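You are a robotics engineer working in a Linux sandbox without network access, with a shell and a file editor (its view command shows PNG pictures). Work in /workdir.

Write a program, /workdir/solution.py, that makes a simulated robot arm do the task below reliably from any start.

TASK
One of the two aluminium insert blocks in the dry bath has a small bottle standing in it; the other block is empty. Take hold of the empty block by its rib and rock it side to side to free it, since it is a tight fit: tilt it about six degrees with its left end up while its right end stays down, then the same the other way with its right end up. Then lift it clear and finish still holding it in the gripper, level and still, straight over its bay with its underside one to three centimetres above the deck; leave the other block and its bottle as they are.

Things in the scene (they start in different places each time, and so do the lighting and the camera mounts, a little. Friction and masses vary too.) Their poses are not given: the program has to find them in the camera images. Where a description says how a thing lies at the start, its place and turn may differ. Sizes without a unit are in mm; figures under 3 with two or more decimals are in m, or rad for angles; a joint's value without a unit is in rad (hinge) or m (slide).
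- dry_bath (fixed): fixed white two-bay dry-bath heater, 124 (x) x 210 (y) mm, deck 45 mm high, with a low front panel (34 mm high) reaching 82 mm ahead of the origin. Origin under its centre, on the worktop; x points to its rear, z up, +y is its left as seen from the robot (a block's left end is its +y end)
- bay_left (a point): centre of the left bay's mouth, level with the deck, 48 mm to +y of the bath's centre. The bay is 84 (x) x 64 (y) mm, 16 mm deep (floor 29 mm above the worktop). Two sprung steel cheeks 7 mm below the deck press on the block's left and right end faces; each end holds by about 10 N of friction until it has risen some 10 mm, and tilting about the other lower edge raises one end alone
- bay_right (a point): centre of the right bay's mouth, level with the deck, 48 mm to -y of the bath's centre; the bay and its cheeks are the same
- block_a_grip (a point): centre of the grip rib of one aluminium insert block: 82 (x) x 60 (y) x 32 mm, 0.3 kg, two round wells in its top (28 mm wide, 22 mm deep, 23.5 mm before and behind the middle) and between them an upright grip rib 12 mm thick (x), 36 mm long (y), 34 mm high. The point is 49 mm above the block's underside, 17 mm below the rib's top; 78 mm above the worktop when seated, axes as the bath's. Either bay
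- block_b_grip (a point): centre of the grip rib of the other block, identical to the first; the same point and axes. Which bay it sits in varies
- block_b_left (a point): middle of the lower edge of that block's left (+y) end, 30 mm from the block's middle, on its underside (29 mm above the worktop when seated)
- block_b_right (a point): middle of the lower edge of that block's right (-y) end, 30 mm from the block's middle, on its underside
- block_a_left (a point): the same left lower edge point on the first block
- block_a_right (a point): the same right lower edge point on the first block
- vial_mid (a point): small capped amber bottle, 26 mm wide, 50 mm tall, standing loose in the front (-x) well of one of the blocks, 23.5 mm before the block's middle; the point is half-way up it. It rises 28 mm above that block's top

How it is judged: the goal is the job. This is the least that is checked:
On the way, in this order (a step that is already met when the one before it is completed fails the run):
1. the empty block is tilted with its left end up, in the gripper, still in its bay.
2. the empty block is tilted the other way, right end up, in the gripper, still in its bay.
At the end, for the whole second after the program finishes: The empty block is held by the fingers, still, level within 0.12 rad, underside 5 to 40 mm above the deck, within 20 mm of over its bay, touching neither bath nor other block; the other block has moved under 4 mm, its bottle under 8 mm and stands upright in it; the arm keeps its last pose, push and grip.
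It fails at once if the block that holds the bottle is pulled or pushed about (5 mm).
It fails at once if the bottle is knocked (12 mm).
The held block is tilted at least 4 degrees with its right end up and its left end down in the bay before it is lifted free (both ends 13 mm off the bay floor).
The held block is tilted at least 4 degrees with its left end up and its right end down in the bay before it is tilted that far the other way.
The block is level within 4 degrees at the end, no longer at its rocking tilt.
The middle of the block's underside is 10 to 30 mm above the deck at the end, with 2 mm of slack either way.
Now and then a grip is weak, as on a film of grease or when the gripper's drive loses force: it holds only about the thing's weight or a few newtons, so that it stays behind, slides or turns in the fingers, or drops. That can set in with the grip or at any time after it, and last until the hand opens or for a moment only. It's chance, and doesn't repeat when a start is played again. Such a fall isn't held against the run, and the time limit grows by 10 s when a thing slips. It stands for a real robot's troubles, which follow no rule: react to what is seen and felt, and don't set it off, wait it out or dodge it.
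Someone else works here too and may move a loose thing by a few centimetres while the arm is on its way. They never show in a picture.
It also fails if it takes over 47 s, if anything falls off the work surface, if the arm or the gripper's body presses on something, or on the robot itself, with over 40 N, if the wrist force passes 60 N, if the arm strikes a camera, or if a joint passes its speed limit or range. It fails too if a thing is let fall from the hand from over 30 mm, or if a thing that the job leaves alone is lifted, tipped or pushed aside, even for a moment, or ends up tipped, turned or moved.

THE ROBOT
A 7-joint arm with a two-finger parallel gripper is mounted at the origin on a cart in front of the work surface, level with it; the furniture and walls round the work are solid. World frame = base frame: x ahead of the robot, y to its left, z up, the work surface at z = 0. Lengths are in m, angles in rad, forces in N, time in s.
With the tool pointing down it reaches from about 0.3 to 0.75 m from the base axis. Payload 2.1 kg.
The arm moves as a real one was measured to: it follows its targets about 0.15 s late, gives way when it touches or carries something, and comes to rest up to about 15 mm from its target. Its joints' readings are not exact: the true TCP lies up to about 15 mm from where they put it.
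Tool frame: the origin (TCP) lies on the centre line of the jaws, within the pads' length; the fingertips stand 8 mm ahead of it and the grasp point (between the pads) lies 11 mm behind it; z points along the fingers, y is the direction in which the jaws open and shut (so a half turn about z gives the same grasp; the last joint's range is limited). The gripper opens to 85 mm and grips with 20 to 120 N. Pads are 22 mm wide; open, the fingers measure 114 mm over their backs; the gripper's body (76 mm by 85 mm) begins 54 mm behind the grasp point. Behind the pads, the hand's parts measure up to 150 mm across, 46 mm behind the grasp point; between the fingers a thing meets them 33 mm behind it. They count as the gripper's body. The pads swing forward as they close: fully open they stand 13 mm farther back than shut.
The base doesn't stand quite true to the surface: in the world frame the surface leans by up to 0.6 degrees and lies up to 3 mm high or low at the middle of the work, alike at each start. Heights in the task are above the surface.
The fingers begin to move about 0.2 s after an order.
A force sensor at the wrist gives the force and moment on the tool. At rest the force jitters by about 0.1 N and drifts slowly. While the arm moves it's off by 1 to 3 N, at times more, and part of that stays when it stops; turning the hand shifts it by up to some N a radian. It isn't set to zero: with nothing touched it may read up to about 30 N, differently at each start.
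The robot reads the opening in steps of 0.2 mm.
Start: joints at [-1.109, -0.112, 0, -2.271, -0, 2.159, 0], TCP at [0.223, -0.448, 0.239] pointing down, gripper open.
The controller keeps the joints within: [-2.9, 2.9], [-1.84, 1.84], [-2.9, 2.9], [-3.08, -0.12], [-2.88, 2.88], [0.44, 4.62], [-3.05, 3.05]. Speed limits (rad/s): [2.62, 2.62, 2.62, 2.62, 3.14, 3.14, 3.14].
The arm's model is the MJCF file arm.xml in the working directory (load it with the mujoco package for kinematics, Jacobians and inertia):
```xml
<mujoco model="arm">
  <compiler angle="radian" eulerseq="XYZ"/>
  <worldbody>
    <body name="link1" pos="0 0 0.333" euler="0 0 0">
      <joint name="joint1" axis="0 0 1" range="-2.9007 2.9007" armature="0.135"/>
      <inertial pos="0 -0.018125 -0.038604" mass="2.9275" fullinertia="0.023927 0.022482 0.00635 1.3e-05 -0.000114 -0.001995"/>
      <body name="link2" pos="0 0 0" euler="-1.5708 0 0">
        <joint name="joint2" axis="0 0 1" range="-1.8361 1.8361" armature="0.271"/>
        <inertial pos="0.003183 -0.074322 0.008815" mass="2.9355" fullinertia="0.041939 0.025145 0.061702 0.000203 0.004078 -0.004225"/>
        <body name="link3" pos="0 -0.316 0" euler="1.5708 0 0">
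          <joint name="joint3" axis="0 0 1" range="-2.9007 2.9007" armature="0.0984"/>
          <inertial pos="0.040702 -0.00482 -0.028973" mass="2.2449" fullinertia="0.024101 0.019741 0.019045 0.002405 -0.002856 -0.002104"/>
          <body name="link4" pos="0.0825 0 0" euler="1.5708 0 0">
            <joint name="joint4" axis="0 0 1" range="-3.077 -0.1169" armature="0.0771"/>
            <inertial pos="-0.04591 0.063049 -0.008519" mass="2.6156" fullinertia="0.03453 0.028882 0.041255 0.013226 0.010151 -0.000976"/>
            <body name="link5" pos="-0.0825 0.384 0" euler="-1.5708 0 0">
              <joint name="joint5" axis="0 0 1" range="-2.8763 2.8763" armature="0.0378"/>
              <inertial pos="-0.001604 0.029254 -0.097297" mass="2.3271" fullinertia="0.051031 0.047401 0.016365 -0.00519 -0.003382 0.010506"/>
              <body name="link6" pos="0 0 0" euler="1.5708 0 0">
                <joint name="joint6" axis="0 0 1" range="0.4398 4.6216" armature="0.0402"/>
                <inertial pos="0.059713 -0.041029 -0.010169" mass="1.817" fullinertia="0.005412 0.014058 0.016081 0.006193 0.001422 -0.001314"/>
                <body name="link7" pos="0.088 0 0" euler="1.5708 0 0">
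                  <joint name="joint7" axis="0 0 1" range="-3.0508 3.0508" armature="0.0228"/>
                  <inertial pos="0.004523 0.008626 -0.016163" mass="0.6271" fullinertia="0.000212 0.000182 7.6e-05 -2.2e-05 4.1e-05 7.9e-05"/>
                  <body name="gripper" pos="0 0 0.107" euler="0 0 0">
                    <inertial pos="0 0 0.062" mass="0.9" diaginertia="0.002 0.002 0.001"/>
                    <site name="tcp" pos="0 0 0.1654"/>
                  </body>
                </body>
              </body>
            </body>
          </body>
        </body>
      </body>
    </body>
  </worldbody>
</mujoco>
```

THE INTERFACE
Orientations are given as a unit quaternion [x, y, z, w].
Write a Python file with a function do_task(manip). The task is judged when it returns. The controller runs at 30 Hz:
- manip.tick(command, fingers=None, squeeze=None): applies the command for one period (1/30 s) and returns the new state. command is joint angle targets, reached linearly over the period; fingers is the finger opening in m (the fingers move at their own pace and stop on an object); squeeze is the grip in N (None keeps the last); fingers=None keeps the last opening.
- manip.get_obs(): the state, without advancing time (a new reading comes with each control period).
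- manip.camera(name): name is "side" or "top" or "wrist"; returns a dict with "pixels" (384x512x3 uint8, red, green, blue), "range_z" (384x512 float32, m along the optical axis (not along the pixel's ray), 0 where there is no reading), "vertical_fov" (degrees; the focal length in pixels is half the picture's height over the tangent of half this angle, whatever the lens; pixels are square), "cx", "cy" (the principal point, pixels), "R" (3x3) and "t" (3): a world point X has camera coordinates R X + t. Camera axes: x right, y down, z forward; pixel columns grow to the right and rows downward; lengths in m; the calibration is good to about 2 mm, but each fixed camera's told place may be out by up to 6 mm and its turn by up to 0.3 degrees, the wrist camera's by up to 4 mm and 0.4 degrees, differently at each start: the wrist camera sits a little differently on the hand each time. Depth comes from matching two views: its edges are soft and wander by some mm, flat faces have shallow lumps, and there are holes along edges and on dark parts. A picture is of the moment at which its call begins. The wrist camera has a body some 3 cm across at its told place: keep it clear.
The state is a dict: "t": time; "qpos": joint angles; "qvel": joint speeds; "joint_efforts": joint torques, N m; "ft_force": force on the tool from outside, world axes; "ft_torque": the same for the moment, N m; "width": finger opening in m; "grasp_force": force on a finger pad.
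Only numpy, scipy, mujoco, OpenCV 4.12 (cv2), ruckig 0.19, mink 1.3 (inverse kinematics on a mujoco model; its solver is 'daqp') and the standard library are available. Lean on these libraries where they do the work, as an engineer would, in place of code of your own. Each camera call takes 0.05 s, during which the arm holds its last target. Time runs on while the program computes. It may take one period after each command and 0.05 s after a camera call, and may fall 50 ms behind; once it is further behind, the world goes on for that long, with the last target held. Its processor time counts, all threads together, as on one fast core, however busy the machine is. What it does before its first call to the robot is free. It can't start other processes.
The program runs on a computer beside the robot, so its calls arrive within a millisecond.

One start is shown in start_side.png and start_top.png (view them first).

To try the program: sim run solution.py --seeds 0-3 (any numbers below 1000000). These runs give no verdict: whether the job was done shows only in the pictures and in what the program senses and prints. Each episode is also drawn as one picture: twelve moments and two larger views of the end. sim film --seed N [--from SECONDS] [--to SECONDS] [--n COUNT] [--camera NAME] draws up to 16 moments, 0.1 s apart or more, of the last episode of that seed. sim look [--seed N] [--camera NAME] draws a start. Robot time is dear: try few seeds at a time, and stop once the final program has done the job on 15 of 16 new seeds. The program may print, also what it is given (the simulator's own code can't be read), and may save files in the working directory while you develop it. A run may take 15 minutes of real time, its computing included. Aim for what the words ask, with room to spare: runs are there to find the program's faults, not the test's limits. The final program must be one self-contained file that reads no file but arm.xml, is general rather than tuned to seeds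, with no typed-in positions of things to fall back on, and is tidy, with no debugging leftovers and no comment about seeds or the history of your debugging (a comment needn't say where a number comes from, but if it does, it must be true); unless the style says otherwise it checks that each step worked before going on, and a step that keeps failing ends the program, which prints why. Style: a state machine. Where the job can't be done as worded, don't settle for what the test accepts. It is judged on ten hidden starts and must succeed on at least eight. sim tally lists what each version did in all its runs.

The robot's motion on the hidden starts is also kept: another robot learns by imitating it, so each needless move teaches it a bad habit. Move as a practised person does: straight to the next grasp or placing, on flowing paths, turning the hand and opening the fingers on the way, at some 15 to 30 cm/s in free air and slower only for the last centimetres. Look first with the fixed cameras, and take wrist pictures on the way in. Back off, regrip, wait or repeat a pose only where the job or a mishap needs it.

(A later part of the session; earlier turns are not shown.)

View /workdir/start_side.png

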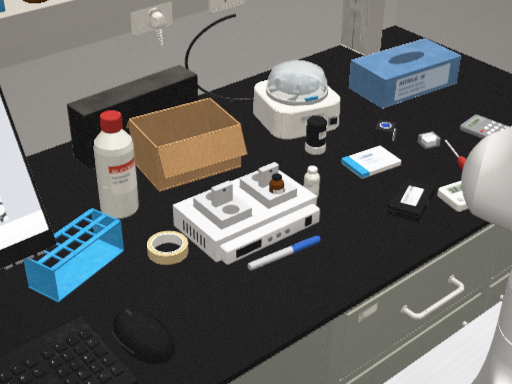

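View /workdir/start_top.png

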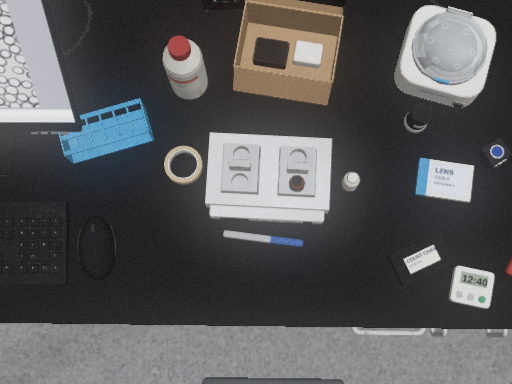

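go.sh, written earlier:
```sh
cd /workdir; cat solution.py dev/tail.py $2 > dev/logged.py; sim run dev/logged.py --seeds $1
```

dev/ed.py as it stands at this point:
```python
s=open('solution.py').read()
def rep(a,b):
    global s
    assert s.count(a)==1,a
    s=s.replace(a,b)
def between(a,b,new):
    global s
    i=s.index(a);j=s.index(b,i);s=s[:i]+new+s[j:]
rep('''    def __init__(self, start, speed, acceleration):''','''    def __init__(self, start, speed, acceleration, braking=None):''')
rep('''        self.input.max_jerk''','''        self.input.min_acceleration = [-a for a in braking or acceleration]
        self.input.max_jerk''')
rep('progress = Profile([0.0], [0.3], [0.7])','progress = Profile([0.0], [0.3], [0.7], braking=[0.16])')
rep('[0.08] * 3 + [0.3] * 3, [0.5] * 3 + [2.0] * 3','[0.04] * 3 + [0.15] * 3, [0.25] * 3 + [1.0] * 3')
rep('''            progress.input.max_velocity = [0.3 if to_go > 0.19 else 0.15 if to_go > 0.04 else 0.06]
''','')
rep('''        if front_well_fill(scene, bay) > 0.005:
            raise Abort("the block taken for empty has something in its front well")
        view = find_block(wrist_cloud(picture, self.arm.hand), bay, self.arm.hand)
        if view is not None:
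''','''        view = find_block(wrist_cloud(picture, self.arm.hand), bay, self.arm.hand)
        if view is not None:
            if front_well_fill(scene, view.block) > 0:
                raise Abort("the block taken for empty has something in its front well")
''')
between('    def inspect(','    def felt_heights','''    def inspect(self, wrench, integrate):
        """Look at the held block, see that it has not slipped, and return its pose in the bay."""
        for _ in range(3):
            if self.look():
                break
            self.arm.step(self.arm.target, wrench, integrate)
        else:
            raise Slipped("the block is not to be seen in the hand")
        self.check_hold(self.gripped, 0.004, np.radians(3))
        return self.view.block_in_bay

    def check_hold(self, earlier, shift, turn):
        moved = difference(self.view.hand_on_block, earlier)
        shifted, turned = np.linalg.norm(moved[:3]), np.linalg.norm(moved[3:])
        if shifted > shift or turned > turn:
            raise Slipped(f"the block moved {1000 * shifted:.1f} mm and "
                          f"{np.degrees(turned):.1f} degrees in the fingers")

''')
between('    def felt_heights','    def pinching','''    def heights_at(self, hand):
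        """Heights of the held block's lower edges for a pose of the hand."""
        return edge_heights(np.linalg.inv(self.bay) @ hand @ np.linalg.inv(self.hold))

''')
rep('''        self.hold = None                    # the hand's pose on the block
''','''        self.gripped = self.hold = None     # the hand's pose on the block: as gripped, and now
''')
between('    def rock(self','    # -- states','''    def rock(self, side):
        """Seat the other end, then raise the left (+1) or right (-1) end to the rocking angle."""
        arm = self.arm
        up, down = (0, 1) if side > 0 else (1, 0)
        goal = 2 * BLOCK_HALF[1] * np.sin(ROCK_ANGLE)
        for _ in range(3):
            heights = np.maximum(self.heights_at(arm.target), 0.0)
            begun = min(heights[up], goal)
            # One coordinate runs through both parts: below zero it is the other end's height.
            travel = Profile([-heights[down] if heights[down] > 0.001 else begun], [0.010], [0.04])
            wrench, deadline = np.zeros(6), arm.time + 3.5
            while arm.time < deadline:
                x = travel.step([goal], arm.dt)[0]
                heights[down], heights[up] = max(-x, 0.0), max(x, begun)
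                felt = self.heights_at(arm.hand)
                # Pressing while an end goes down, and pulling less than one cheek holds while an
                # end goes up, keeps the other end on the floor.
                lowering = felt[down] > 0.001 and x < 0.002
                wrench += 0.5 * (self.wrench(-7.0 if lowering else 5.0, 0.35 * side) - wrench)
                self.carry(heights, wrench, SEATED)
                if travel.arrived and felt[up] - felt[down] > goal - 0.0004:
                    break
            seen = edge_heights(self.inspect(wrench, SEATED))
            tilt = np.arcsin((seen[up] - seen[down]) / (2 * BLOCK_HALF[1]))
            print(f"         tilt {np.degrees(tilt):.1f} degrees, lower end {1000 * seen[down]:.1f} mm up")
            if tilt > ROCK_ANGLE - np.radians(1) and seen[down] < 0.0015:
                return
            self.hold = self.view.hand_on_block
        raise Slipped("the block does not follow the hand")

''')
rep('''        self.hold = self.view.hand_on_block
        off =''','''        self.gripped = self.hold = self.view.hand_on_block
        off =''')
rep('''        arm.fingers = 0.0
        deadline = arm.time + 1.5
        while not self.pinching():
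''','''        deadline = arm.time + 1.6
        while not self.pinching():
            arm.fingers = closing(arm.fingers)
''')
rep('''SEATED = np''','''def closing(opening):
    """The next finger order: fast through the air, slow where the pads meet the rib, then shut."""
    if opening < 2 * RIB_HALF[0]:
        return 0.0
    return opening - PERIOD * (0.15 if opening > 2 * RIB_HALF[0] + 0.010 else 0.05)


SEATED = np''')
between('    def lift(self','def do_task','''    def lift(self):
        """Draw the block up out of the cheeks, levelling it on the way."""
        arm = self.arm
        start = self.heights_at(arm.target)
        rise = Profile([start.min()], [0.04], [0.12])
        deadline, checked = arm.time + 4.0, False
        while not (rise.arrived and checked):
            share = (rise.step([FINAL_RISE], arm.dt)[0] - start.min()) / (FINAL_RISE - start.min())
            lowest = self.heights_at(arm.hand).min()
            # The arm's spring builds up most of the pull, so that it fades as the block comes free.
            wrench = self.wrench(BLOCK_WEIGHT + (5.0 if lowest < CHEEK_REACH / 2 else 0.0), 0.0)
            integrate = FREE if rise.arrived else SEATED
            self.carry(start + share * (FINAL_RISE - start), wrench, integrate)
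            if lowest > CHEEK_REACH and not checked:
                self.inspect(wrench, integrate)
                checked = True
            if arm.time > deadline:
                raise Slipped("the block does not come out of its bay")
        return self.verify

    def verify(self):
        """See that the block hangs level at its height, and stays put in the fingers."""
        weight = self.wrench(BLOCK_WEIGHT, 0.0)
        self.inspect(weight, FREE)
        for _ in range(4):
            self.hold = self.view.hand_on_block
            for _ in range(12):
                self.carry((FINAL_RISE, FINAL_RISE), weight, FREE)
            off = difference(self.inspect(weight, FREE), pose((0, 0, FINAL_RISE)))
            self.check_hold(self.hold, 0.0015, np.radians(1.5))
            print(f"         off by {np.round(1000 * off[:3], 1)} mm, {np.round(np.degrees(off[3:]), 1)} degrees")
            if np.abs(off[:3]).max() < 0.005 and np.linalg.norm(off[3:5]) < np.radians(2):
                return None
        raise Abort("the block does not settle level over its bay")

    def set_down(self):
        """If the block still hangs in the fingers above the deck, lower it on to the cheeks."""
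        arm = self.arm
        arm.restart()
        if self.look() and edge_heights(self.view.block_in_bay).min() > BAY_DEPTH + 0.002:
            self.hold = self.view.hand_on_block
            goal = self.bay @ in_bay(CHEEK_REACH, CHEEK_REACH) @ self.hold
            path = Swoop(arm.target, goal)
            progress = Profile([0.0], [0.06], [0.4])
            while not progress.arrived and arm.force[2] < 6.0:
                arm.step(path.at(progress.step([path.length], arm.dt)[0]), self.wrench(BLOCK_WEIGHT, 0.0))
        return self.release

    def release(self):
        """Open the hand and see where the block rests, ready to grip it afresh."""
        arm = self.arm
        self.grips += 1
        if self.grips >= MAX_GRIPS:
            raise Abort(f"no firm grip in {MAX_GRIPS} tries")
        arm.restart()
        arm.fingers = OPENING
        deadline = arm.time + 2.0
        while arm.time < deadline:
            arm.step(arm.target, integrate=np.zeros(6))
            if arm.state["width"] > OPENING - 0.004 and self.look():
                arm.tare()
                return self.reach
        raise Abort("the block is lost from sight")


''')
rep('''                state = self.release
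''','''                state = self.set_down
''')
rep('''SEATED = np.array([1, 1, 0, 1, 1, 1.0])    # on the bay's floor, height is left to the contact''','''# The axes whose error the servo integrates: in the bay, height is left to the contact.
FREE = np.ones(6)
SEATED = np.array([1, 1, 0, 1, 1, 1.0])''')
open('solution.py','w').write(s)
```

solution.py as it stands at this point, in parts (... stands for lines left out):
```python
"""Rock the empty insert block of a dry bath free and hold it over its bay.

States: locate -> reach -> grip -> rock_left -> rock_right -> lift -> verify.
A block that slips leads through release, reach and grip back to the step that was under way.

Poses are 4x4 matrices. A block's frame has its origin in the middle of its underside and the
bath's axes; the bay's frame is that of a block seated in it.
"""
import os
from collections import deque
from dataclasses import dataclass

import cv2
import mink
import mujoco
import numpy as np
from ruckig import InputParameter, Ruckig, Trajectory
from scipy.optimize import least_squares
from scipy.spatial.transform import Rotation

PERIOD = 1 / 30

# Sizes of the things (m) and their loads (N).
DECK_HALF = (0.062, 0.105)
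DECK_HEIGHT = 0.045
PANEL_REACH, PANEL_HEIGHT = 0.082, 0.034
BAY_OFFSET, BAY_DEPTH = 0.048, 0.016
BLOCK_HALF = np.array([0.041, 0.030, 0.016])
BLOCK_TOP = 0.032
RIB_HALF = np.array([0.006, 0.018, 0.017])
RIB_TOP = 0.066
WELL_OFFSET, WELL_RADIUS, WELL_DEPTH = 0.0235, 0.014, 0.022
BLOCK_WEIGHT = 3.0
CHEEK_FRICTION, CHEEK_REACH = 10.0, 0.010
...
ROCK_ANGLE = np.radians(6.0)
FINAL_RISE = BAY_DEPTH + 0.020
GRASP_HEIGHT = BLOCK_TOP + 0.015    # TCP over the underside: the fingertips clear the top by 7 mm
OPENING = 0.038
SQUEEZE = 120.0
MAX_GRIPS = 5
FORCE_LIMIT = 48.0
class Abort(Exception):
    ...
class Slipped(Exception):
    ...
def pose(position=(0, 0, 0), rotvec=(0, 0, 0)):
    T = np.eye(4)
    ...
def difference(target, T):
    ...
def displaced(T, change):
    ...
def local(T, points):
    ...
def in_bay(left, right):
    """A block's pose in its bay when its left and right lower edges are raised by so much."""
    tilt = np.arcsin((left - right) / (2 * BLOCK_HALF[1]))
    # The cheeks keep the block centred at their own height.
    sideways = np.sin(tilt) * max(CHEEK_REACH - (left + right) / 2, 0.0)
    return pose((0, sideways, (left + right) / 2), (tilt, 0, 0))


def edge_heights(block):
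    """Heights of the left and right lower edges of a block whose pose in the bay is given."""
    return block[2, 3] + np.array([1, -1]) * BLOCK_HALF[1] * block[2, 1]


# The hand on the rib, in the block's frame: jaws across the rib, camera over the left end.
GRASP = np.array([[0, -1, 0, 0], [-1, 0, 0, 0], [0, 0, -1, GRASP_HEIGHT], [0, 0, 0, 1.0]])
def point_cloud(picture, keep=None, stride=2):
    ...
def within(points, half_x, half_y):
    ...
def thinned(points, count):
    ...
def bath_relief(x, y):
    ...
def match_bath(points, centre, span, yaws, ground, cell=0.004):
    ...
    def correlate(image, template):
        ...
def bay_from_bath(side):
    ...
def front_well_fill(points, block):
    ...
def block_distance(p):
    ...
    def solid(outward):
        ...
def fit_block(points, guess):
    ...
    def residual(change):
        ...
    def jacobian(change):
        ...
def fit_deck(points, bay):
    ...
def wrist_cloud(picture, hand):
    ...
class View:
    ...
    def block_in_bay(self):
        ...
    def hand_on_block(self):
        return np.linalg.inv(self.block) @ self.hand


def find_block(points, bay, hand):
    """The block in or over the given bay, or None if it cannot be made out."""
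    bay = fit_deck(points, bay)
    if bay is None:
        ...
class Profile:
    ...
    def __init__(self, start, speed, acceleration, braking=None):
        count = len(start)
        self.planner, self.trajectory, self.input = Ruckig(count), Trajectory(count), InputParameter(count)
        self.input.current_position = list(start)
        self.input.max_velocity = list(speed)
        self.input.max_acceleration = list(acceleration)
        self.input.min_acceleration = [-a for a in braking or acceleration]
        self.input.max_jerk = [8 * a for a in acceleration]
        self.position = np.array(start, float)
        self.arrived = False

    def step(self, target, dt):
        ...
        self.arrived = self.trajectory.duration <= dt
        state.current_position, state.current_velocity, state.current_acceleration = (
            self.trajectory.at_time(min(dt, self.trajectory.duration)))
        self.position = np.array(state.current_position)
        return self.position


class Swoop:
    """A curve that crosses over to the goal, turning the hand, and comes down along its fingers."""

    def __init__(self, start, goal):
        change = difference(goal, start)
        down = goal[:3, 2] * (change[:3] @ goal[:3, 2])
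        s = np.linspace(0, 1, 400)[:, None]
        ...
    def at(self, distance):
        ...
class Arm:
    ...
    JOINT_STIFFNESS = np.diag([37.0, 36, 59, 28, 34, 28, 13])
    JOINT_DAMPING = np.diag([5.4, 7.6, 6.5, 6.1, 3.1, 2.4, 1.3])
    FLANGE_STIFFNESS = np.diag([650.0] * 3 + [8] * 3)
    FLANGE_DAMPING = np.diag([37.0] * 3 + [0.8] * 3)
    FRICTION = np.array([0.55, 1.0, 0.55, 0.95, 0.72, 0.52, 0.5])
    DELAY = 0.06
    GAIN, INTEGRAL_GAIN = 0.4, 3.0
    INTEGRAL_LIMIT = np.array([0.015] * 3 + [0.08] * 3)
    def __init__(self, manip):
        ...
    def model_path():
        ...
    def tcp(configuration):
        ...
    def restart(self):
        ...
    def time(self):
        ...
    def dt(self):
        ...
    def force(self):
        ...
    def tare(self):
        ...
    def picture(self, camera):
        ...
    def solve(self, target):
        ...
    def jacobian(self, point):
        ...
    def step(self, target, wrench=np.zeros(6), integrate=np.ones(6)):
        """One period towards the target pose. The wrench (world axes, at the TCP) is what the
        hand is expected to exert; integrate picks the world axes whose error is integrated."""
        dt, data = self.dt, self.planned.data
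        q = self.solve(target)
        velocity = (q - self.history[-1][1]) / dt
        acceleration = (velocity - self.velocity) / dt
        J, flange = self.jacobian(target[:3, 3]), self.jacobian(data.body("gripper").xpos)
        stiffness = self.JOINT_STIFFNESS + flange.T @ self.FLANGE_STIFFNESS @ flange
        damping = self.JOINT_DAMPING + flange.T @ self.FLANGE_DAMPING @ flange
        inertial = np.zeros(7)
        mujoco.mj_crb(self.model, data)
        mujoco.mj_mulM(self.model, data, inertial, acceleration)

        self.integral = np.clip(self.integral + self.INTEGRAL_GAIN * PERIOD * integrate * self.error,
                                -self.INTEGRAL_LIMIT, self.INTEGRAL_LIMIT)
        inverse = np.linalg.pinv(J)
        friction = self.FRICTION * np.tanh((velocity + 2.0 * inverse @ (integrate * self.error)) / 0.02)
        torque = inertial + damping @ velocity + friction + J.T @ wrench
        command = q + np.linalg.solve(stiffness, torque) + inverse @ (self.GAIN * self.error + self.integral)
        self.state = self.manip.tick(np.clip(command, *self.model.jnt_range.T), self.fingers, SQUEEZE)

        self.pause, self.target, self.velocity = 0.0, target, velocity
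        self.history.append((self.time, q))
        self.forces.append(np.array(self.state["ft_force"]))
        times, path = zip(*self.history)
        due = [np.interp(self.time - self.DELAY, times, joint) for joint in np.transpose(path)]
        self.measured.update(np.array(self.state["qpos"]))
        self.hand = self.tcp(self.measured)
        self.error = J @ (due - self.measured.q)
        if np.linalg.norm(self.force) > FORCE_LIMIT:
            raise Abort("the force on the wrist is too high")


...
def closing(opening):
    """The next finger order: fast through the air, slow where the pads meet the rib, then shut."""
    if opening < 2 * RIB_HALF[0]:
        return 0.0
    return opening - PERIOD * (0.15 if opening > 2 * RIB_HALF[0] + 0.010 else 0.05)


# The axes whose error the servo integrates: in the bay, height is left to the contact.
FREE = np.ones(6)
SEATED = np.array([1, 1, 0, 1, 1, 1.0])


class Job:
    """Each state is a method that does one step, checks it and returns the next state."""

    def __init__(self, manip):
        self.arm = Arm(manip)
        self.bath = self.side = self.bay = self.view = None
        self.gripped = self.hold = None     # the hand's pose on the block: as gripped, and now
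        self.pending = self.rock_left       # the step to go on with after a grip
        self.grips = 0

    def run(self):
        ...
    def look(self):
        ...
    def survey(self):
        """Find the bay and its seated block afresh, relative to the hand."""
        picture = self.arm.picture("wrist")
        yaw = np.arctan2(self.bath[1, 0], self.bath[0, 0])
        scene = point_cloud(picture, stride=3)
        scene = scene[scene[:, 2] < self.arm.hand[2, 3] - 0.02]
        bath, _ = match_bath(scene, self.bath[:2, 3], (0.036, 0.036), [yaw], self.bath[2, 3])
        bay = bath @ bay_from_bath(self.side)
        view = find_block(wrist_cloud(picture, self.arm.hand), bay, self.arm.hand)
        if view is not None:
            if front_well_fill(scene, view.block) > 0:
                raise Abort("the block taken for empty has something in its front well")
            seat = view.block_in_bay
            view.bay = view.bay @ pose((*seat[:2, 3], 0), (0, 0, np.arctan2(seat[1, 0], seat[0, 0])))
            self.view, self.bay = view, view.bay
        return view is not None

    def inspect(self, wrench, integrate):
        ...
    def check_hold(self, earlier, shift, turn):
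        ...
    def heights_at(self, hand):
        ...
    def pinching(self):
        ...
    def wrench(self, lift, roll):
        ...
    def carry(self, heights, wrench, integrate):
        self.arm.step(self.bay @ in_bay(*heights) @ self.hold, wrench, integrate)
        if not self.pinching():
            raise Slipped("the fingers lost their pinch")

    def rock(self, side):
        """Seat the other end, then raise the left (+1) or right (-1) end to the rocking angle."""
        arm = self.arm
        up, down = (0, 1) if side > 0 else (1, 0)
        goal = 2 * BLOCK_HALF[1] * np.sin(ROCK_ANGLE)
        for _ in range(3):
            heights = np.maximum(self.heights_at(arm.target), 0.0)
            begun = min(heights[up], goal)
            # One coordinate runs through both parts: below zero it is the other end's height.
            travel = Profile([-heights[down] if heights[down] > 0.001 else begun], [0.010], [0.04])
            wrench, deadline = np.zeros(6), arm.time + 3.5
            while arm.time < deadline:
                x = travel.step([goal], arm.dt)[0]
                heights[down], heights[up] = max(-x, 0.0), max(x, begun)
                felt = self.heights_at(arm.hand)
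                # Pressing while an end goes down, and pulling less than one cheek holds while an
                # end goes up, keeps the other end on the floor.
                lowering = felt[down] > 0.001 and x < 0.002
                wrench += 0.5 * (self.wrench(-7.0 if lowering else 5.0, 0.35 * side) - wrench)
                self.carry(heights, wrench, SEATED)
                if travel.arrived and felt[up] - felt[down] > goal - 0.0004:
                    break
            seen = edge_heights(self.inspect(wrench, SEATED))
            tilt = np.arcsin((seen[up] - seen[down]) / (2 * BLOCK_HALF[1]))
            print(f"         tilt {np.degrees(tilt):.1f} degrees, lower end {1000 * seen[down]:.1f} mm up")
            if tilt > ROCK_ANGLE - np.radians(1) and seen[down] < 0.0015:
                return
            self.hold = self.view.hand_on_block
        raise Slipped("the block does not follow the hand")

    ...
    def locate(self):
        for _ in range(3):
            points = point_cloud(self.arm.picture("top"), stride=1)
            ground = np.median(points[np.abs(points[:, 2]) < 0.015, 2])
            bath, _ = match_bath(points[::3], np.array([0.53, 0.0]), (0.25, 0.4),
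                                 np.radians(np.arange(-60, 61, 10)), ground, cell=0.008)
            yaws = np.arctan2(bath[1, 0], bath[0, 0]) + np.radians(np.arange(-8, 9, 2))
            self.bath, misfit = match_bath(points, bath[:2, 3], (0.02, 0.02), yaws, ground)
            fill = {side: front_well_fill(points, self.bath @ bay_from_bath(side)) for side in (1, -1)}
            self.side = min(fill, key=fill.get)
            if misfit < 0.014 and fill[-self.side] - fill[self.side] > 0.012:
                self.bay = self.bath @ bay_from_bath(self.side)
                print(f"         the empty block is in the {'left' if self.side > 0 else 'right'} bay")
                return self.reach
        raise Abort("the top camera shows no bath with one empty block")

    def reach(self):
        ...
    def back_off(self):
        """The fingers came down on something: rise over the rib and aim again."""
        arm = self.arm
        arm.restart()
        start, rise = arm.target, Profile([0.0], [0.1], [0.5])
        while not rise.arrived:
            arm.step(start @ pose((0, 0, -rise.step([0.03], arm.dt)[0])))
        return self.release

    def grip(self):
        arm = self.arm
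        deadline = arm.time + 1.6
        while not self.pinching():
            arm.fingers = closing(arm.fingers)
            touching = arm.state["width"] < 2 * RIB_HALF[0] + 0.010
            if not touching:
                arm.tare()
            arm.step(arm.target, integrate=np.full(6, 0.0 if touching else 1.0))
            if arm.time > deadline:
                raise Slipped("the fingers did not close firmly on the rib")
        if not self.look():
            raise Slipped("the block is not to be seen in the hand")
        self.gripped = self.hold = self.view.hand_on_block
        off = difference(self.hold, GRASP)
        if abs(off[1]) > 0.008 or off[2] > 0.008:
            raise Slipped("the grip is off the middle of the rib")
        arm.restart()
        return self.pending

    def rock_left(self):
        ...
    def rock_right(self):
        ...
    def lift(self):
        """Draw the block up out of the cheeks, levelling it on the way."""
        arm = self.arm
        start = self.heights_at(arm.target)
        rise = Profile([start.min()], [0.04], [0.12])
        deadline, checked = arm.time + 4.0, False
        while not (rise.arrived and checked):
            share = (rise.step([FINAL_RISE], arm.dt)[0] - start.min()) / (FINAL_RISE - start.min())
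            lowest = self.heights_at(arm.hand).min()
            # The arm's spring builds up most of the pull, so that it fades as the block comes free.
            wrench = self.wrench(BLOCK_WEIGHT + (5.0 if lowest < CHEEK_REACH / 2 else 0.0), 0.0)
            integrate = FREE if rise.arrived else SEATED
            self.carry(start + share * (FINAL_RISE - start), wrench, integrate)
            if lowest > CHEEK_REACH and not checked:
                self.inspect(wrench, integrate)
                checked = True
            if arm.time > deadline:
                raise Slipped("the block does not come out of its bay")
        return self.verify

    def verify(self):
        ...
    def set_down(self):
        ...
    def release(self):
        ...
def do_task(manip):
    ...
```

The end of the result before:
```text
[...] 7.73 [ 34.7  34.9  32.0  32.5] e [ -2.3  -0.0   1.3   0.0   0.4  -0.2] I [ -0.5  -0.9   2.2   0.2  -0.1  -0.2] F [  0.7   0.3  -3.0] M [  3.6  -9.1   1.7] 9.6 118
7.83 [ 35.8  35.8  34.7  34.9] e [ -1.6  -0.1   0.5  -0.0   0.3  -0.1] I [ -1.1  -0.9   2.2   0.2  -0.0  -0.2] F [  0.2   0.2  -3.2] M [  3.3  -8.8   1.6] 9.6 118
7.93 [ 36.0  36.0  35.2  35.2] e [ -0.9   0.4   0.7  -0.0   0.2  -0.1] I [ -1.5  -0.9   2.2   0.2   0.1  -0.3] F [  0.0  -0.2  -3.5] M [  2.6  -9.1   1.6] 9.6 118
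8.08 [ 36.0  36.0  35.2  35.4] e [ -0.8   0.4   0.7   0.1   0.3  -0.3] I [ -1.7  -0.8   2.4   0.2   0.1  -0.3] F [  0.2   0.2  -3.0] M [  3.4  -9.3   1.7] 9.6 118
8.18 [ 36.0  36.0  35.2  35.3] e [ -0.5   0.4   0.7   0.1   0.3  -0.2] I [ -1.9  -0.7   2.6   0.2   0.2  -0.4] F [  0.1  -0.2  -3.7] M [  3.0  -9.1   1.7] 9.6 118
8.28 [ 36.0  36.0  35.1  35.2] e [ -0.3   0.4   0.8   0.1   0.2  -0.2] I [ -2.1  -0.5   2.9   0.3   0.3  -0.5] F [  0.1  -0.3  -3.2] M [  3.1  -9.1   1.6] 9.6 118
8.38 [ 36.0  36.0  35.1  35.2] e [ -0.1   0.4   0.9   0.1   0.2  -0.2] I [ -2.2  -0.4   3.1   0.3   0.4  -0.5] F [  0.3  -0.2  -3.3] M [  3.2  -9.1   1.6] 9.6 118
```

```bash
cd /workdir; cat > dev/ed2.py <<'E'
exec(open('dev/ed.py').read().split("rep('''    def __init__")[0])
between("    tilt = np.arcsin((left - right)","def edge_heights",'''    tilt = np.arcsin((left - right) / (2 * BLOCK_HALF[1]))
    return pose((0, 0, (left + right) / 2), (tilt, 0, 0))


''')
rep('''        return np.linalg.inv(self.block) @ self.hand
''','''        return np.linalg.inv(self.block) @ self.hand

    def centre_bay(self):
        """Take the bay's place and turn from the block, which sits in it."""
        seat = self.block_in_bay
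        self.bay = self.bay @ pose((*seat[:2, 3], 0), (0, 0, np.arctan2(seat[1, 0], seat[0, 0])))
''')
rep('''            seat = view.block_in_bay
            view.bay = view.bay @ pose((*seat[:2, 3], 0), (0, 0, np.arctan2(seat[1, 0], seat[0, 0])))
''','''            view.centre_bay()
''')
rep('''        arm.restart()
        return self.pending
''','''        if edge_heights(self.view.block_in_bay).max() < 0.002:
            self.view.centre_bay()
            self.bay = self.view.bay
        arm.restart()
        return self.pending
''')
rep('''# The axes whose error the servo integrates: in the bay, height is left to the contact.''','''# How fast the servo integrates each axis's error: in the bay, position is mostly left to the contact.''')
rep('np.array([1, 1, 0, 1, 1, 1.0])','np.array([0.3, 0.3, 0, 1, 1, 1])')
rep('integrate picks the world axes whose error is integrated','integrate weights the integral action along the world axes')
open('solution.py','w').write(s)
E
python dev/ed2.py
cat > dev/inj.py <<'E'
class _W:
    def __init__(s,m,plan): s.m=m;s.plan=plan;s.t0=None;s.on=False
    def get_obs(s): return s.m.get_obs()
    def camera(s,c): return s.m.camera(c)
    def tick(s,q,f,sq):
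        j=_J[0]
        if s.plan and not s.on and j.hold is not None and f==0.0 and j.pending.__name__==s.plan[0][0]:
            s.t0=s.t0 or j.arm.time
            if j.arm.time-s.t0>s.plan[0][1]: s.on=True;print('   INJECT',s.plan.pop(0),j.arm.time)
        if s.on and f>0.02: s.on=False;s.t0=None
        st=dict(s.m.tick(q,0.0135 if s.on else f,sq))
        if s.on: st['grasp_force']=118.
        return st
_do2=do_task
def do_task(m): _do2(_W(m,list(PLAN)))
E
(echo "PLAN=[('rock_left',.2),('rock_right',.3),('lift',0.0)]"; cat dev/inj.py) > dev/i1.py
(echo "PLAN=[('lift',.6),('lift',1.2)]"; cat dev/inj.py) > dev/i2.py
bash dev/go.sh 1 dev/i1.py; bash dev/go.sh 2 dev/i2.py
```

```text
seed 1: ran (17.52 s, 0.05 s of it while the program computed)
  peaks (forces smoothed over 0.04 s; joint_speed as a share of its limit): {'wrist_N': 9.4, 'joint_speed': 0.28}
  printed:
     0.00 s  locate
             the empty block is in the left bay
     0.00 s  reach
       view 2.42 [532.8 126.1  38.   -0.9  -1.8  16. ] blk [-0.1 -0.1 -0.1  0.1 -0.1 -1. ] hand [-42.4 -26.6 123.8   1.    1.8   1.7]
       view 2.67 [532.8 126.1  37.7  -0.8  -1.8  16. ] blk [-0.5  1.1 -0.1  0.   0.  -1. ] hand [-16.2  -2.1  93.8   0.5   1.5   1.1]
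       view 2.92 [532.8 130.1  37.3  -0.8  -1.8  16. ] blk [-2.1 -2.  -0.1  0.2 -0.  -1. ] hand [-1.  -1.2 63.1 -0.2  0.3  0.4]
     3.80 s  grip
       view 4.3 [531.3 127.6  36.6  -0.7  -1.8  15. ] blk [-1.3  0.8  0.1  0.1 -0.1  0. ] hand [ 2.5 -0.6  1.5 -0.1 -0.1  0.2]
     4.30 s  rock_left
       INJECT ('rock_left', 0.2) 4.5167
       view 5.32 [529.8 128.   36.4  -0.9  -1.8  15.1] blk [ 0.3 -1.2  0.9  1.5  0.6 -0. ] hand [ 3.1 -2.6  4.8  4.8 -1.   0.2]
     5.32 s  slip: the block moved 4.0 mm and 5.0 degrees in the fingers
     5.32 s  set_down
       view 5.32 [529.8 128.   36.4  -0.9  -1.8  15.1] blk [ 0.3 -1.2  0.9  1.4  0.6 -0.1] hand [ 3.1 -2.7  4.8  4.8 -1.   0.3]
     5.32 s  release
       view 5.78 [529.8 128.   36.3  -0.9  -1.8  15.1] blk [ 0.3 -1.3  0.8  1.3  0.5 -0.3] hand [ 3.1 -2.6  4.8  4.9 -0.8  0.5]
     5.78 s  reach
     6.40 s  grip
       view 6.9 [529.8 128.   36.6  -0.7  -1.8  15.1] blk [-0.5 -0.1  0.4  0.4  0.1 -0.1] hand [ 2.3 -2.8 -0.4  0.7  0.5  0.1]
     6.90 s  rock_left
       view 7.85 [529.3 127.8  36.3  -0.9  -1.7  15. ] blk [ 0.1 -0.6  3.   5.9 -0.2  0.1] hand [ 2.3 -2.8 -0.4  1.   0.4  0. ]
             tilt 5.9 degrees, lower end -0.1 mm up
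     7.85 s  rock_right
       INJECT ('rock_right', 0.3) 8.1667
       view 9.53 [529.3 127.8  37.   -0.5  -1.8  15. ] blk [0.3 1.2 0.  0.  0.1 0.1] hand [ 3.   0.2  3.7 -5.7  0.3 -0.1]
     9.53 s  slip: the block moved 5.2 mm and 6.5 degrees in the fingers
     9.53 s  set_down
       view 9.53 [529.3 127.8  37.   -0.6  -1.9  15. ] blk [ 0.2  1.3  0.   0.1  0.2 -0.1] hand [ 3.2  0.2  3.7 -5.8  0.3  0.1]
     9.53 s  release
       view 10.0 [529.3 127.8  36.9  -0.6  -1.8  15. ] blk [ 0.4  1.2  0.1 -0.   0.1  0.1] hand [ 3.1  0.2  3.8 -5.7  0.3 -0.1]
    10.00 s  reach
    10.62 s  grip
       view 11.12 [529.3 127.8  36.6  -0.8  -1.8  15. ] blk [-0.2  0.2  0.1  0.2 -0.3  0.1] hand [ 2.3  2.3  1.   0.1  0.1 -0.1]
    11.12 s  rock_right
       view 12.13 [529.  127.9  37.1  -0.5  -1.9  15.1] blk [ 0.5  0.6  3.  -6.  -0.1 -0.1] hand [ 2.4  2.2  1.  -0.2  0.1 -0. ]
             tilt 6.0 degrees, lower end -0.1 mm up
    12.13 s  lift
       INJECT ('lift', 0.0) 12.2167
       view 12.65 [529.1 127.9  36.9  -0.6  -1.8  15.1] blk [ 0.5  0.5  2.4 -3.   1.6  0. ] hand [ 2.9  2.  16.4 -1.6 -2.  -0.2]
    12.65 s  slip: the block moved 15.4 mm and 2.7 degrees in the fingers
    12.65 s  set_down
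       view 12.65 [529.1 127.9  36.9  -0.6  -1.8  15.1] blk [ 0.7  0.4  2.3 -2.8  1.4 -0.1] hand [ 3.   2.4 16.5 -1.9 -1.8 -0. ]
    12.65 s  release
       view 13.12 [529.1 127.9  37.   -0.6  -1.8  15.1] blk [ 1.   0.3  1.9 -2.4  1.1 -0.1] hand [ 0.6  4.  17.6 -1.8 -1.   0.4]
    13.12 s  reach
    13.80 s  grip
       view 14.3 [529.1 127.9  36.7  -0.6  -1.8  15.1] blk [ 0.   0.2  1.  -1.6  0.4 -0. ] hand [ 2.2  0.6  1.  -0.6  0.7  0. ]
    14.30 s  lift
       view 14.92 [529.  128.2  37.   -0.7  -1.9  15. ] blk [ 2.3 -0.3 14.5 -1.3 -0.4 -0.1] hand [ 2.2  0.6  1.  -0.5  0.6 -0. ]
    15.67 s  verify
       view 15.67 [529.  128.2  37.2  -0.9  -1.9  15. ] blk [-0.2  0.4 35.9 -0.1 -0.1  0. ] hand [ 2.3  0.6  1.  -0.4  0.6 -0. ]
       view 16.12 [529.  128.2  37.2  -0.8  -1.8  15. ] blk [-0.1  0.2 35.9 -0.1 -0.2  0. ] hand [ 2.2  0.6  1.  -0.4  0.7 -0. ]
             off by [-0.1  0.2 -0.1] mm, [-0.1 -0.2  0. ] degrees
    done: the block is held level over its bay
    log 5
seed 1 drawn, picture: /workdir/pics/film_15_1.png
1 run
seed 2: ran (16.77 s)
  peaks (forces smoothed over 0.04 s; joint_speed as a share of its limit): {'wrist_N': 10.09, 'joint_speed': 0.48}
  printed:
     0.00 s  locate
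             the empty block is in the left bay
     0.00 s  reach
       view 2.22 [569.6  26.6  37.2  -0.6  -2.2 -14. ] blk [ 0.4 -1.8 -0.   0.   0.1 -0.9] hand [-22.2 -44.4 128.4   0.4   2.2   4.5]
       view 2.47 [569.6  26.6  36.9  -0.5  -2.2 -14. ] blk [-0.8 -0.8 -0.   0.1  0.  -0.7] hand [ -6.4 -10.8 100.2  -0.3   1.8   1.4]
       view 2.72 [569.6  26.6  36.8  -0.5  -2.2 -14. ] blk [-1.5 -0.2 -0.   0.1 -0.  -0.7] hand [ 4.3 -4.8 63.3 -0.3  0.2  0.2]
     3.60 s  grip
       view 4.1 [568.1  26.8  36.5  -0.4  -2.3 -14.7] blk [-1.3  0.2 -0.   0.1  0.   0.2] hand [-0.8  0.3  0.8 -0.2  0.1 -0.1]
     4.10 s  rock_left
       view 5.12 [566.9  27.3  36.2  -0.5  -2.2 -14.4] blk [ 0.3 -0.1  3.1  5.9  0.  -0. ] hand [-0.9  0.3  0.8  0.1  0.1 -0. ]
             tilt 5.9 degrees, lower end -0.0 mm up
     5.12 s  rock_right
       view 6.8 [566.9  27.3  36.9  -0.3  -2.3 -14.4] blk [ 0.2  0.2  3.3 -6.2  0.2 -0.1] hand [-1.   0.2  0.7 -0.4  0.  -0. ]
             tilt 6.2 degrees, lower end 0.0 mm up
     6.80 s  lift
       view 7.38 [566.9  27.3  36.8  -0.3  -2.3 -14.4] blk [ 0.9 -1.7 15.3 -4.4  0.1 -0.1] hand [-1.   0.2  0.7 -0.2  0.1  0. ]
       INJECT ('lift', 0.6) 7.4667
     8.20 s  verify
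       view 8.2 [566.9  27.3  36.7  -0.4  -2.2 -14.4] blk [ 1.4  2.9  6.6 12.7  0.4 -0.2] hand [ -2.3  15.   30.9 -12.7  -0.5   0.2]
     8.20 s  slip: the block moved 33.6 mm and 12.5 degrees in the fingers
     8.20 s  set_down
       view 8.2 [566.9  27.3  36.7  -0.5  -2.3 -14.4] blk [ 1.4  2.8  6.6 12.6  0.4 -0.2] hand [ -2.2  14.9  30.9 -12.6  -0.5   0.1]
     8.20 s  release
       view 8.67 [566.9  27.3  36.7  -0.4  -2.2 -14.4] blk [ 1.4  2.9  6.5 12.7  0.3 -0.4] hand [ -2.2  15.   30.9 -12.7  -0.4   0.3]
     8.67 s  reach
     9.72 s  grip
       view 10.22 [567.   27.3  35.4  -0.7  -2.1 -14.4] blk [ 0.8  0.8  6.6 12.5  0.4 -0.4] hand [-0.8  2.1  1.4  0.5  0.   0.1]
    10.22 s  lift
       view 10.77 [566.9  27.3  36.   -0.7  -2.1 -14.4] blk [ 1.2  2.1 15.6  8.9 -0.3 -0.3] hand [-0.9  2.1  1.5  0.5 -0.   0.1]
       INJECT ('lift', 1.2) 11.2167
    11.58 s  verify
       view 11.58 [566.9  27.3  36.6  -0.5  -2.2 -14.4] blk [ 1.4 -2.3 10.1 -5.8  1.1 -0.1] hand [-0.4 -2.7 27.4  6.  -1.1  0.2]
    11.58 s  slip: the block moved 26.4 mm and 5.6 degrees in the fingers
    11.58 s  set_down
       view 11.58 [566.9  27.3  36.6  -0.4  -2.2 -14.4] blk [  1.1  -3.    6.5 -12.6  -0.   -0.3] hand [  1.3 -11.5  30.2  12.7  -0.1   0.3]
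    11.58 s  release
       view 12.05 [566.9  27.3  36.6  -0.4  -2.3 -14.4] blk [  1.3  -2.9   6.5 -12.6   0.   -0.3] hand [  1.2 -11.6  30.5  12.8  -0.1   0.4]
    12.05 s  reach
    13.10 s  grip
       view 13.6 [566.9  27.3  36.9  -0.2  -2.3 -14.4] blk [  0.6  -1.2   6.4 -12.6   0.3   0.1] hand [-1.  -1.5 -0.2 -0.3  0.1 -0.4]
    13.60 s  lift
       view 14.08 [566.9  27.3  37.   -0.2  -2.3 -14.4] blk [  0.6   0.2  16.3 -10.   -0.3  -0. ] hand [-1.  -1.5 -0.2 -0.4  0.1  0.1]
    14.97 s  verify
       view 14.97 [566.9  27.3  36.9  -0.6  -2.2 -14.4] blk [-0.9  0.4 34.9  0.6  0.  -0.3] hand [-0.9 -1.5 -0.2 -0.4  0.1  0. ]
       view 15.42 [566.9  27.3  36.9  -0.5  -2.2 -14.4] blk [ 0.9  0.4 36.2  0.1 -0.3  0.2] hand [-1.  -1.5 -0.2 -0.3  0.1 -0. ]
             off by [0.9 0.4 0.2] mm, [ 0.1 -0.3  0.2] degrees
    done: the block is held level over its bay
    log 6
seed 2 drawn, picture: /workdir/pics/film_16_2.png
1 run
```

```bash
cd /workdir; cat > dev/ed3.py <<'E'
exec(open('dev/ed.py').read().split("rep('''    def __init__")[0])
rep('''        self.arm.step(self.bay @ in_bay(*heights) @ self.hold, wrench, integrate)
''','''        """One period towards the given edge heights, merging smoothly from the hand's last target."""
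        arm = self.arm
        target = self.bay @ in_bay(*heights) @ self.hold
        if self.merge is None:
            self.merge = Profile(difference(arm.target, target), [0.02] * 3 + [0.2] * 3, [0.1] * 3 + [1.0] * 3)
        arm.step(displaced(target, self.merge.step(np.zeros(6), arm.dt)), wrench, integrate)
''')
rep('''        self.pending = self.rock_left ''','''        self.merge = None                   # fading offset between the hand and a new move's path
        self.pending = self.rock_left ''')
rep('''            wrench, deadline = np.zeros(6), arm.time + 3.5
''','''            wrench, deadline = np.zeros(6), arm.time + 3.5
            self.merge = None
''')
rep('''        deadline, checked = arm.time + 4.0, False
''','''        deadline, checked = arm.time + 4.0, False
        self.merge = None
''')
rep('''            self.hold = self.view.hand_on_block
            for _ in range(12):''','''            self.hold, self.merge = self.view.hand_on_block, None
            for _ in range(12):''')
rep('arm.time + 1.6','arm.time + 1.0')
rep('''            fill = {side: front_well_fill(points, self.bath @ bay_from_bath(side)) for side in (1, -1)}
''','''            # A well without depth readings is taken to hold the bottle, whose cap is dark.
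            fill = {side: np.nan_to_num(front_well_fill(points, self.bath @ bay_from_bath(side)), nan=0.02)
                    for side in (1, -1)}
''')
rep("misfit < 0.014 and fill[-self.side] - fill[self.side] > 0.012","misfit < 0.014 and fill[self.side] < -0.005 and fill[-self.side] > 0.005")
rep('''States: locate -> reach -> grip -> rock_left -> rock_right -> lift -> verify.
A block that slips leads through release, reach and grip back to the step that was under way.''','''States: locate -> reach -> grip -> rock_left -> rock_right -> lift -> verify.
A slip leads through set_down, release, reach and grip back to the step that was under way.''')
open('solution.py','w').write(s)
E
python dev/ed3.py; bash dev/go.sh 100-107 | grep -v -E "view|s  (locate|reach|grip|rock_|lift|verify)"
```

```text
seed 100: ran (9.9 s)
  peaks (forces smoothed over 0.04 s; joint_speed as a share of its limit): {'wrist_N': 9.41, 'joint_speed': 0.35}
  printed:
             the empty block is in the left bay
             tilt 6.0 degrees, lower end -0.2 mm up
             tilt 6.2 degrees, lower end 0.0 mm up
             off by [-0.8 -0.6  0.2] mm, [ 0.   0.1 -0.3] degrees
    done: the block is held level over its bay
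    log 10
seed 101: ran (9.97 s)
  peaks (forces smoothed over 0.04 s; joint_speed as a share of its limit): {'wrist_N': 11.48, 'joint_speed': 0.29}
  printed:
             the empty block is in the left bay
             tilt 5.9 degrees, lower end -0.2 mm up
             tilt 6.0 degrees, lower end 0.0 mm up
             off by [ 0.6  0.8 -1. ] mm, [0.  0.1 0.1] degrees
    done: the block is held level over its bay
    log 9
seed 102: ran (9.87 s)
  peaks (forces smoothed over 0.04 s; joint_speed as a share of its limit): {'wrist_N': 9.31, 'joint_speed': 0.31}
  printed:
             the empty block is in the left bay
             tilt 5.6 degrees, lower end -0.2 mm up
             tilt 6.3 degrees, lower end 0.1 mm up
             off by [ 1.4  0.8 -1.3] mm, [ 0.1 -0.2 -0.2] degrees
    done: the block is held level over its bay
    log 8
seed 103: stopped at 4.02 s: the program stopped with an error, or used up its computing time (4.02 s)
  peaks (forces smoothed over 0.04 s; joint_speed as a share of its limit): {'wrist_N': 11.71, 'joint_speed': 0.26}
  printed:
    Traceback (most recent call last):
      File "/workdir/dev/logged.py", line 748, in do_task
        try:_do(m)
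            ~~~^^^
      File "/workdir/dev/logged.py", line 717, in do_task
        Job(manip).run()
        ~~~~~~~~~~~~~~^^
      File "/workdir/dev/logged.py", line 459, in run
        state = state()
      File "/workdir/dev/logged.py", line 640, in rock_left
        self.rock(+1)
        ~~~~~~~~~^^^^
      File "/workdir/dev/logged.py", line 551, in rock
        self.carry(heights, wrench, SEATED)
        ~~~~~~~~~~^^^^^^^^^^^^^^^^^^^^^^^^^
      File "/workdir/dev/logged.py", line 527, in carry
        arm.step(displaced(target, self.merge.step(np.zeros(6), arm.dt)), wrench, integrate)
                                   ~~~~~~~~~~~~~~~^^^^^^^^^^^^^^^^^^^^^
      File "/workdir/dev/logged.py", line 285, in step
        self.planner.calculate(state, self.trajectory)
        ~~~~~~~~~~~~~~~~~~~~~~^^^^^^^^^^^^^^^^^^^^^^^^
    ruckig.RuckigError: 
    [ruckig] error in step 2 in dof: 1 for t sync: 0.000000 input: 
    inp.current_position = [1.535935698993938e-27, 2.903631831667514e-16, 1.832894162496145e-15, 1.694007438009725e-21, 9.330068185476687e-19, -1.482307716814236e-21]
    inp.current_velocity = [-1.355252715606996e-21, 4.790392059219629e-14, 3.023897010321272e-13, -1.084202172485504e-19, 9.595557627067407e-21, -8.240282431680858e-20]
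    inp.current_acceleration = [0, -1.262801027995991e-12, -7.526740350771035e-12, 0, 0, -6.938893903907228e-18]
    inp.target_position = [0, 0, 0, 0, 0, 0]
    inp.target_velocity = [0, 0, 0, 0, 0, 0]
    inp.target_acceleration = [0, 0, 0, 0, 0, 0]
    inp.max_velocity = [0.02, 0.02, 0.02, 0.2, 0.2, 0.2]
    inp.max_acceleration = [0.1, 0.1, 0.1, 1, 1, 1]
    inp.max_jerk = [0.8, 0.8, 0.8, 8, 8, 8]
    inp.max_position = [inf, inf, inf, inf, inf, inf]
    inp.min_position = [-inf, -inf, -inf, -inf, -inf, -inf]
    inp.min_acceleration = [-0.1, -0.1, -0.1, -1, -1, -1]
    
             the empty block is in the right bay
    log 7
seed 104: stopped at 8.05 s: the program stopped with an error, or used up its computing time (8.05 s)
  peaks (forces smoothed over 0.04 s; joint_speed as a share of its limit): {'wrist_N': 10.85, 'joint_speed': 0.28}
  printed:
    Traceback (most recent call last):
      File "/workdir/dev/logged.py", line 748, in do_task
        try:_do(m)
            ~~~^^^
      File "/workdir/dev/logged.py", line 717, in do_task
        Job(manip).run()
        ~~~~~~~~~~~~~~^^
      File "/workdir/dev/logged.py", line 459, in run
        state = state()
      File "/workdir/dev/logged.py", line 677, in verify
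        self.carry((FINAL_RISE, FINAL_RISE), weight, FREE)
        ~~~~~~~~~~^^^^^^^^^^^^^^^^^^^^^^^^^^^^^^^^^^^^^^^^
      File "/workdir/dev/logged.py", line 527, in carry
        arm.step(displaced(target, self.merge.step(np.zeros(6), arm.dt)), wrench, integrate)
                                   ~~~~~~~~~~~~~~~^^^^^^^^^^^^^^^^^^^^^
      File "/workdir/dev/logged.py", line 285, in step
        self.planner.calculate(state, self.trajectory)
        ~~~~~~~~~~~~~~~~~~~~~~^^^^^^^^^^^^^^^^^^^^^^^^
    ruckig.RuckigError: 
    [ruckig] error in step 2 in dof: 4 for t sync: 0.000000 input: 
    inp.current_position = [6.950875403085242e-22, -8.615435881616269e-22, -1.418552167505774e-21, 3.757897259353541e-20, 2.961857229669591e-18, 2.223461486542538e-21]
    inp.current_velocity = [8.046812998915757e-21, -3.25260651745654e-20, -1.362838123382705e-19, 3.78751499057545e-18, 2.211201677564859e-16, -5.421010862427522e-20]
    inp.current_acceleration = [0, 0, -1.387439967602544e-18, 5.977182521176884e-14, -5.443134685383447e-14, 0]
    inp.target_position = [0, 0, 0, 0, 0, 0]
    inp.target_velocity = [0, 0, 0, 0, 0, 0]
    inp.target_acceleration = [0, 0, 0, 0, 0, 0]
    inp.max_velocity = [0.02, 0.02, 0.02, 0.2, 0.2, 0.2]
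    inp.max_acceleration = [0.1, 0.1, 0.1, 1, 1, 1]
    inp.max_jerk = [0.8, 0.8, 0.8, 8, 8, 8]
    inp.max_position = [inf, inf, inf, inf, inf, inf]
    inp.min_position = [-inf, -inf, -inf, -inf, -inf, -inf]
    inp.min_acceleration = [-0.1, -0.1, -0.1, -1, -1, -1]
    
             the empty block is in the right bay
             tilt 5.7 degrees, lower end -0.0 mm up
             tilt 6.0 degrees, lower end -0.1 mm up
    log 12
seed 105: ran (10.0 s)
  peaks (forces smoothed over 0.04 s; joint_speed as a share of its limit): {'wrist_N': 10.08, 'joint_speed': 0.3}
  printed:
             the empty block is in the left bay
             tilt 5.8 degrees, lower end -0.2 mm up
             tilt 6.1 degrees, lower end -0.0 mm up
             off by [ 0.8  0.6 -1.1] mm, [ 0.   0.1 -0. ] degrees
    done: the block is held level over its bay
    log 13
seed 106: ran (9.77 s)
  peaks (forces smoothed over 0.04 s; joint_speed as a share of its limit): {'wrist_N': 8.72, 'joint_speed': 0.31}
  printed:
             the empty block is in the right bay
             tilt 5.7 degrees, lower end -0.4 mm up
             tilt 6.2 degrees, lower end -0.0 mm up
             off by [1.  0.5 0. ] mm, [ 0.1  0.  -0.1] degrees
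    done: the block is held level over its bay
    log 14
seed 107: stopped at 2.73 s: the program stopped with an error, or used up its computing time (2.73 s)
  peaks (forces smoothed over 0.04 s; joint_speed as a share of its limit): {'wrist_N': 1.53, 'joint_speed': 0.28}
  printed:
    Traceback (most recent call last):
      File "/workdir/dev/logged.py", line 748, in do_task
        try:_do(m)
            ~~~^^^
      File "/workdir/dev/logged.py", line 717, in do_task
        Job(manip).run()
        ~~~~~~~~~~~~~~^^
      File "/workdir/dev/logged.py", line 459, in run
        state = state()
      File "/workdir/dev/logged.py", line 602, in reach
        arm.step(displaced(along, correction.step(difference(aim, goal), arm.dt)))
                                  ~~~~~~~~~~~~~~~^^^^^^^^^^^^^^^^^^^^^^^^^^^^^^^
      File "/workdir/dev/logged.py", line 285, in step
        self.planner.calculate(state, self.trajectory)
        ~~~~~~~~~~~~~~~~~~~~~~^^^^^^^^^^^^^^^^^^^^^^^^
    ruckig.RuckigError: 
    [ruckig] error in step 2 in dof: 3 for t sync: 0.000000 input: 
    inp.current_position = [0.01404595273686959, 0.004512405816576319, 0.007996940532265351, -0.009962666310945577, -0.02792471295817181, -0.00340412661865759]
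    inp.current_velocity = [-1.800208030500786e-19, 2.16840434497107e-19, 1.084202172485504e-19, 2.366508282589357e-16, 2.801848790070957e-19, -2.280281136483268e-16]
    inp.current_acceleration = [0, 0, 0, -4.616498969125388e-14, 0, -4.118158993069582e-14]
    inp.target_position = [0.01404595273686959, 0.004512405816576319, 0.007996940532265351, -0.00996266631094558, -0.02792471295817182, -0.003404126618657586]
    inp.target_velocity = [0, 0, 0, 0, 0, 0]
    inp.target_acceleration = [0, 0, 0, 0, 0, 0]
    inp.max_velocity = [0.04, 0.04, 0.04, 0.15, 0.15, 0.15]
    inp.max_acceleration = [0.25, 0.25, 0.25, 1, 1, 1]
    inp.max_jerk = [2, 2, 2, 8, 8, 8]
    inp.max_position = [inf, inf, inf, inf, inf, inf]
    inp.min_position = [-inf, -inf, -inf, -inf, -inf, -inf]
    inp.min_acceleration = [-0.25, -0.25, -0.25, -1, -1, -1]
    
             the empty block is in the left bay
    log 11
seed 100 drawn, picture: /workdir/pics/film_24_100.png
seed 101 drawn, picture: /workdir/pics/film_24_101.png
seed 102 drawn, picture: /workdir/pics/film_24_102.png
seed 103 drawn, picture: /workdir/pics/film_24_103.png
seed 104 drawn, picture: /workdir/pics/film_24_104.png
seed 105 drawn, picture: /workdir/pics/film_24_105.png
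seed 106 drawn, picture: /workdir/pics/film_24_106.png
seed 107 drawn, picture: /workdir/pics/film_24_107.png
8 run
```

```bash
cd /workdir; cat > dev/ed4.py <<'E'
exec(open('dev/ed.py').read().split("rep('''    def __init__")[0])
between("        self.position = np.array(start, float)","class Swoop",'''        self.input.synchronization = Synchronization.No
        self.position = np.array(start, float)
        self.target, self.elapsed, self.arrived = None, 0.0, False

    def step(self, target, dt):
        state = self.input
        if self.target is None or not np.array_equal(target, self.target):
            self.target = state.target_position = list(target)
            self.planner.calculate(state, self.trajectory)
            self.elapsed = 0.0
        self.elapsed += dt
        self.arrived = self.elapsed >= self.trajectory.duration
        sample = np.round(self.trajectory.at_time(min(self.elapsed, self.trajectory.duration)), 9)
        state.current_position, state.current_velocity, state.current_acceleration = sample.tolist()
        self.position = sample[0]
        return self.position


''')
rep("Ruckig, Trajectory","Ruckig, Synchronization, Trajectory")
rep("self.input.current_position = list(start)","self.input.current_position = np.round(start, 9).tolist()")
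open('solution.py','w').write(s)
E
python dev/ed4.py; cat > dev/fz.py <<'E'
import sys;sys.path.insert(0,'/workdir')
from solution import *
r=np.random.default_rng(0);bad=0
for i in range(15000):
    try:
        sc=10**r.uniform(-18,-1,6) if i%3==0 else np.array([.015]*3+[.03]*3)
        p=Profile(np.zeros(6),[.04]*3+[.15]*3,[.25]*3+[1.]*3);t=np.zeros(6);p.step(t,1/30)
        for k in range(3):
            t=t+r.normal(size=6)*sc*(1 if k==0 else .1)
            for n in range(r.integers(1,10)):p.step(t,1/30)
        Profile(r.normal(size=6)*sc,[.02]*3+[.2]*3,[.1]*3+[1.]*3).step(np.zeros(6),1/30)
        Profile([0.],[.3],[.7],braking=[.16]).step([10**r.uniform(-6,0)],1/30)
        Profile([r.uniform(-.012,.007)],[.01],[.04]).step([.00627],1/30)
    except Exception as e: bad+=1;print(str(e)[:300])
print('bad',bad)
E
python dev/fz.py | tail -8 && bash dev/go.sh 200-207 | grep -v -E "view|s  (locate|reach|grip|rock_|lift|verify)|drawn"
```

```text
bad 0
seed 200: ran (9.7 s)
  peaks (forces smoothed over 0.04 s; joint_speed as a share of its limit): {'wrist_N': 7.86, 'joint_speed': 0.33}
  printed:
             the empty block is in the right bay
             tilt 5.8 degrees, lower end -0.2 mm up
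             tilt 6.3 degrees, lower end 0.1 mm up
             off by [ 1.   0.6 -0.8] mm, [-0.1  0.1 -0. ] degrees
    done: the block is held level over its bay
    log 17
seed 201: ran (9.8 s)
  peaks (forces smoothed over 0.04 s; joint_speed as a share of its limit): {'wrist_N': 10.23, 'joint_speed': 0.28}
  printed:
             the empty block is in the right bay
             tilt 5.9 degrees, lower end 0.0 mm up
             tilt 6.0 degrees, lower end -0.1 mm up
             off by [1.4 0.3 1. ] mm, [ 0.2 -0.1 -0. ] degrees
    done: the block is held level over its bay
    log 15
seed 202: ran (10.45 s)
  peaks (forces smoothed over 0.04 s; joint_speed as a share of its limit): {'wrist_N': 10.87, 'joint_speed': 0.28}
  printed:
             the empty block is in the left bay
             tilt 4.0 degrees, lower end 0.0 mm up
             tilt 6.2 degrees, lower end -0.0 mm up
             tilt 5.9 degrees, lower end -0.0 mm up
             off by [ 0.9 -1.3 -0.2] mm, [-0.1 -0.  -0.1] degrees
    done: the block is held level over its bay
    log 18
seed 203: ran (9.8 s)
  peaks (forces smoothed over 0.04 s; joint_speed as a share of its limit): {'wrist_N': 10.18, 'joint_speed': 0.32}
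  printed:
             the empty block is in the right bay
             tilt 5.9 degrees, lower end -0.1 mm up
             tilt 6.1 degrees, lower end 0.1 mm up
             off by [ 0.7  0.9 -0.7] mm, [0.1 0.  0.1] degrees
    done: the block is held level over its bay
    log 16
seed 204: ran (9.93 s)
  peaks (forces smoothed over 0.04 s; joint_speed as a share of its limit): {'wrist_N': 9.55, 'joint_speed': 0.28}
  printed:
             the empty block is in the left bay
             tilt 6.0 degrees, lower end -0.0 mm up
             tilt 6.0 degrees, lower end 0.0 mm up
             off by [ 0.6  0.1 -0.5] mm, [ 0.   0.  -0.2] degrees
    done: the block is held level over its bay
    log 20
seed 205: ran (9.63 s)
  peaks (forces smoothed over 0.04 s; joint_speed as a share of its limit): {'wrist_N': 8.16, 'joint_speed': 0.36}
  printed:
             the empty block is in the right bay
             tilt 5.8 degrees, lower end -0.2 mm up
             tilt 6.2 degrees, lower end 0.2 mm up
             off by [ 0.4  1.2 -0.2] mm, [ 0.2 -0.  -0.2] degrees
    done: the block is held level over its bay
    log 19
seed 206: ran (9.83 s)
  peaks (forces smoothed over 0.04 s; joint_speed as a share of its limit): {'wrist_N': 8.93, 'joint_speed': 0.31}
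  printed:
             the empty block is in the left bay
             tilt 5.9 degrees, lower end -0.2 mm up
             tilt 6.1 degrees, lower end -0.0 mm up
             off by [ 0.6 -0.1 -1.3] mm, [0.3 0.1 0.1] degrees
    done: the block is held level over its bay
    log 21
seed 207: ran (9.8 s)
  peaks (forces smoothed over 0.04 s; joint_speed as a share of its limit): {'wrist_N': 7.83, 'joint_speed': 0.31}
  printed:
             the empty block is in the left bay
             tilt 6.1 degrees, lower end -0.4 mm up
             tilt 6.0 degrees, lower end 0.2 mm up
             off by [ 1.4  0.9 -0. ] mm, [ 0.1 -0.1 -0.1] degrees
    done: the block is held level over its bay
    log 22
8 run
```

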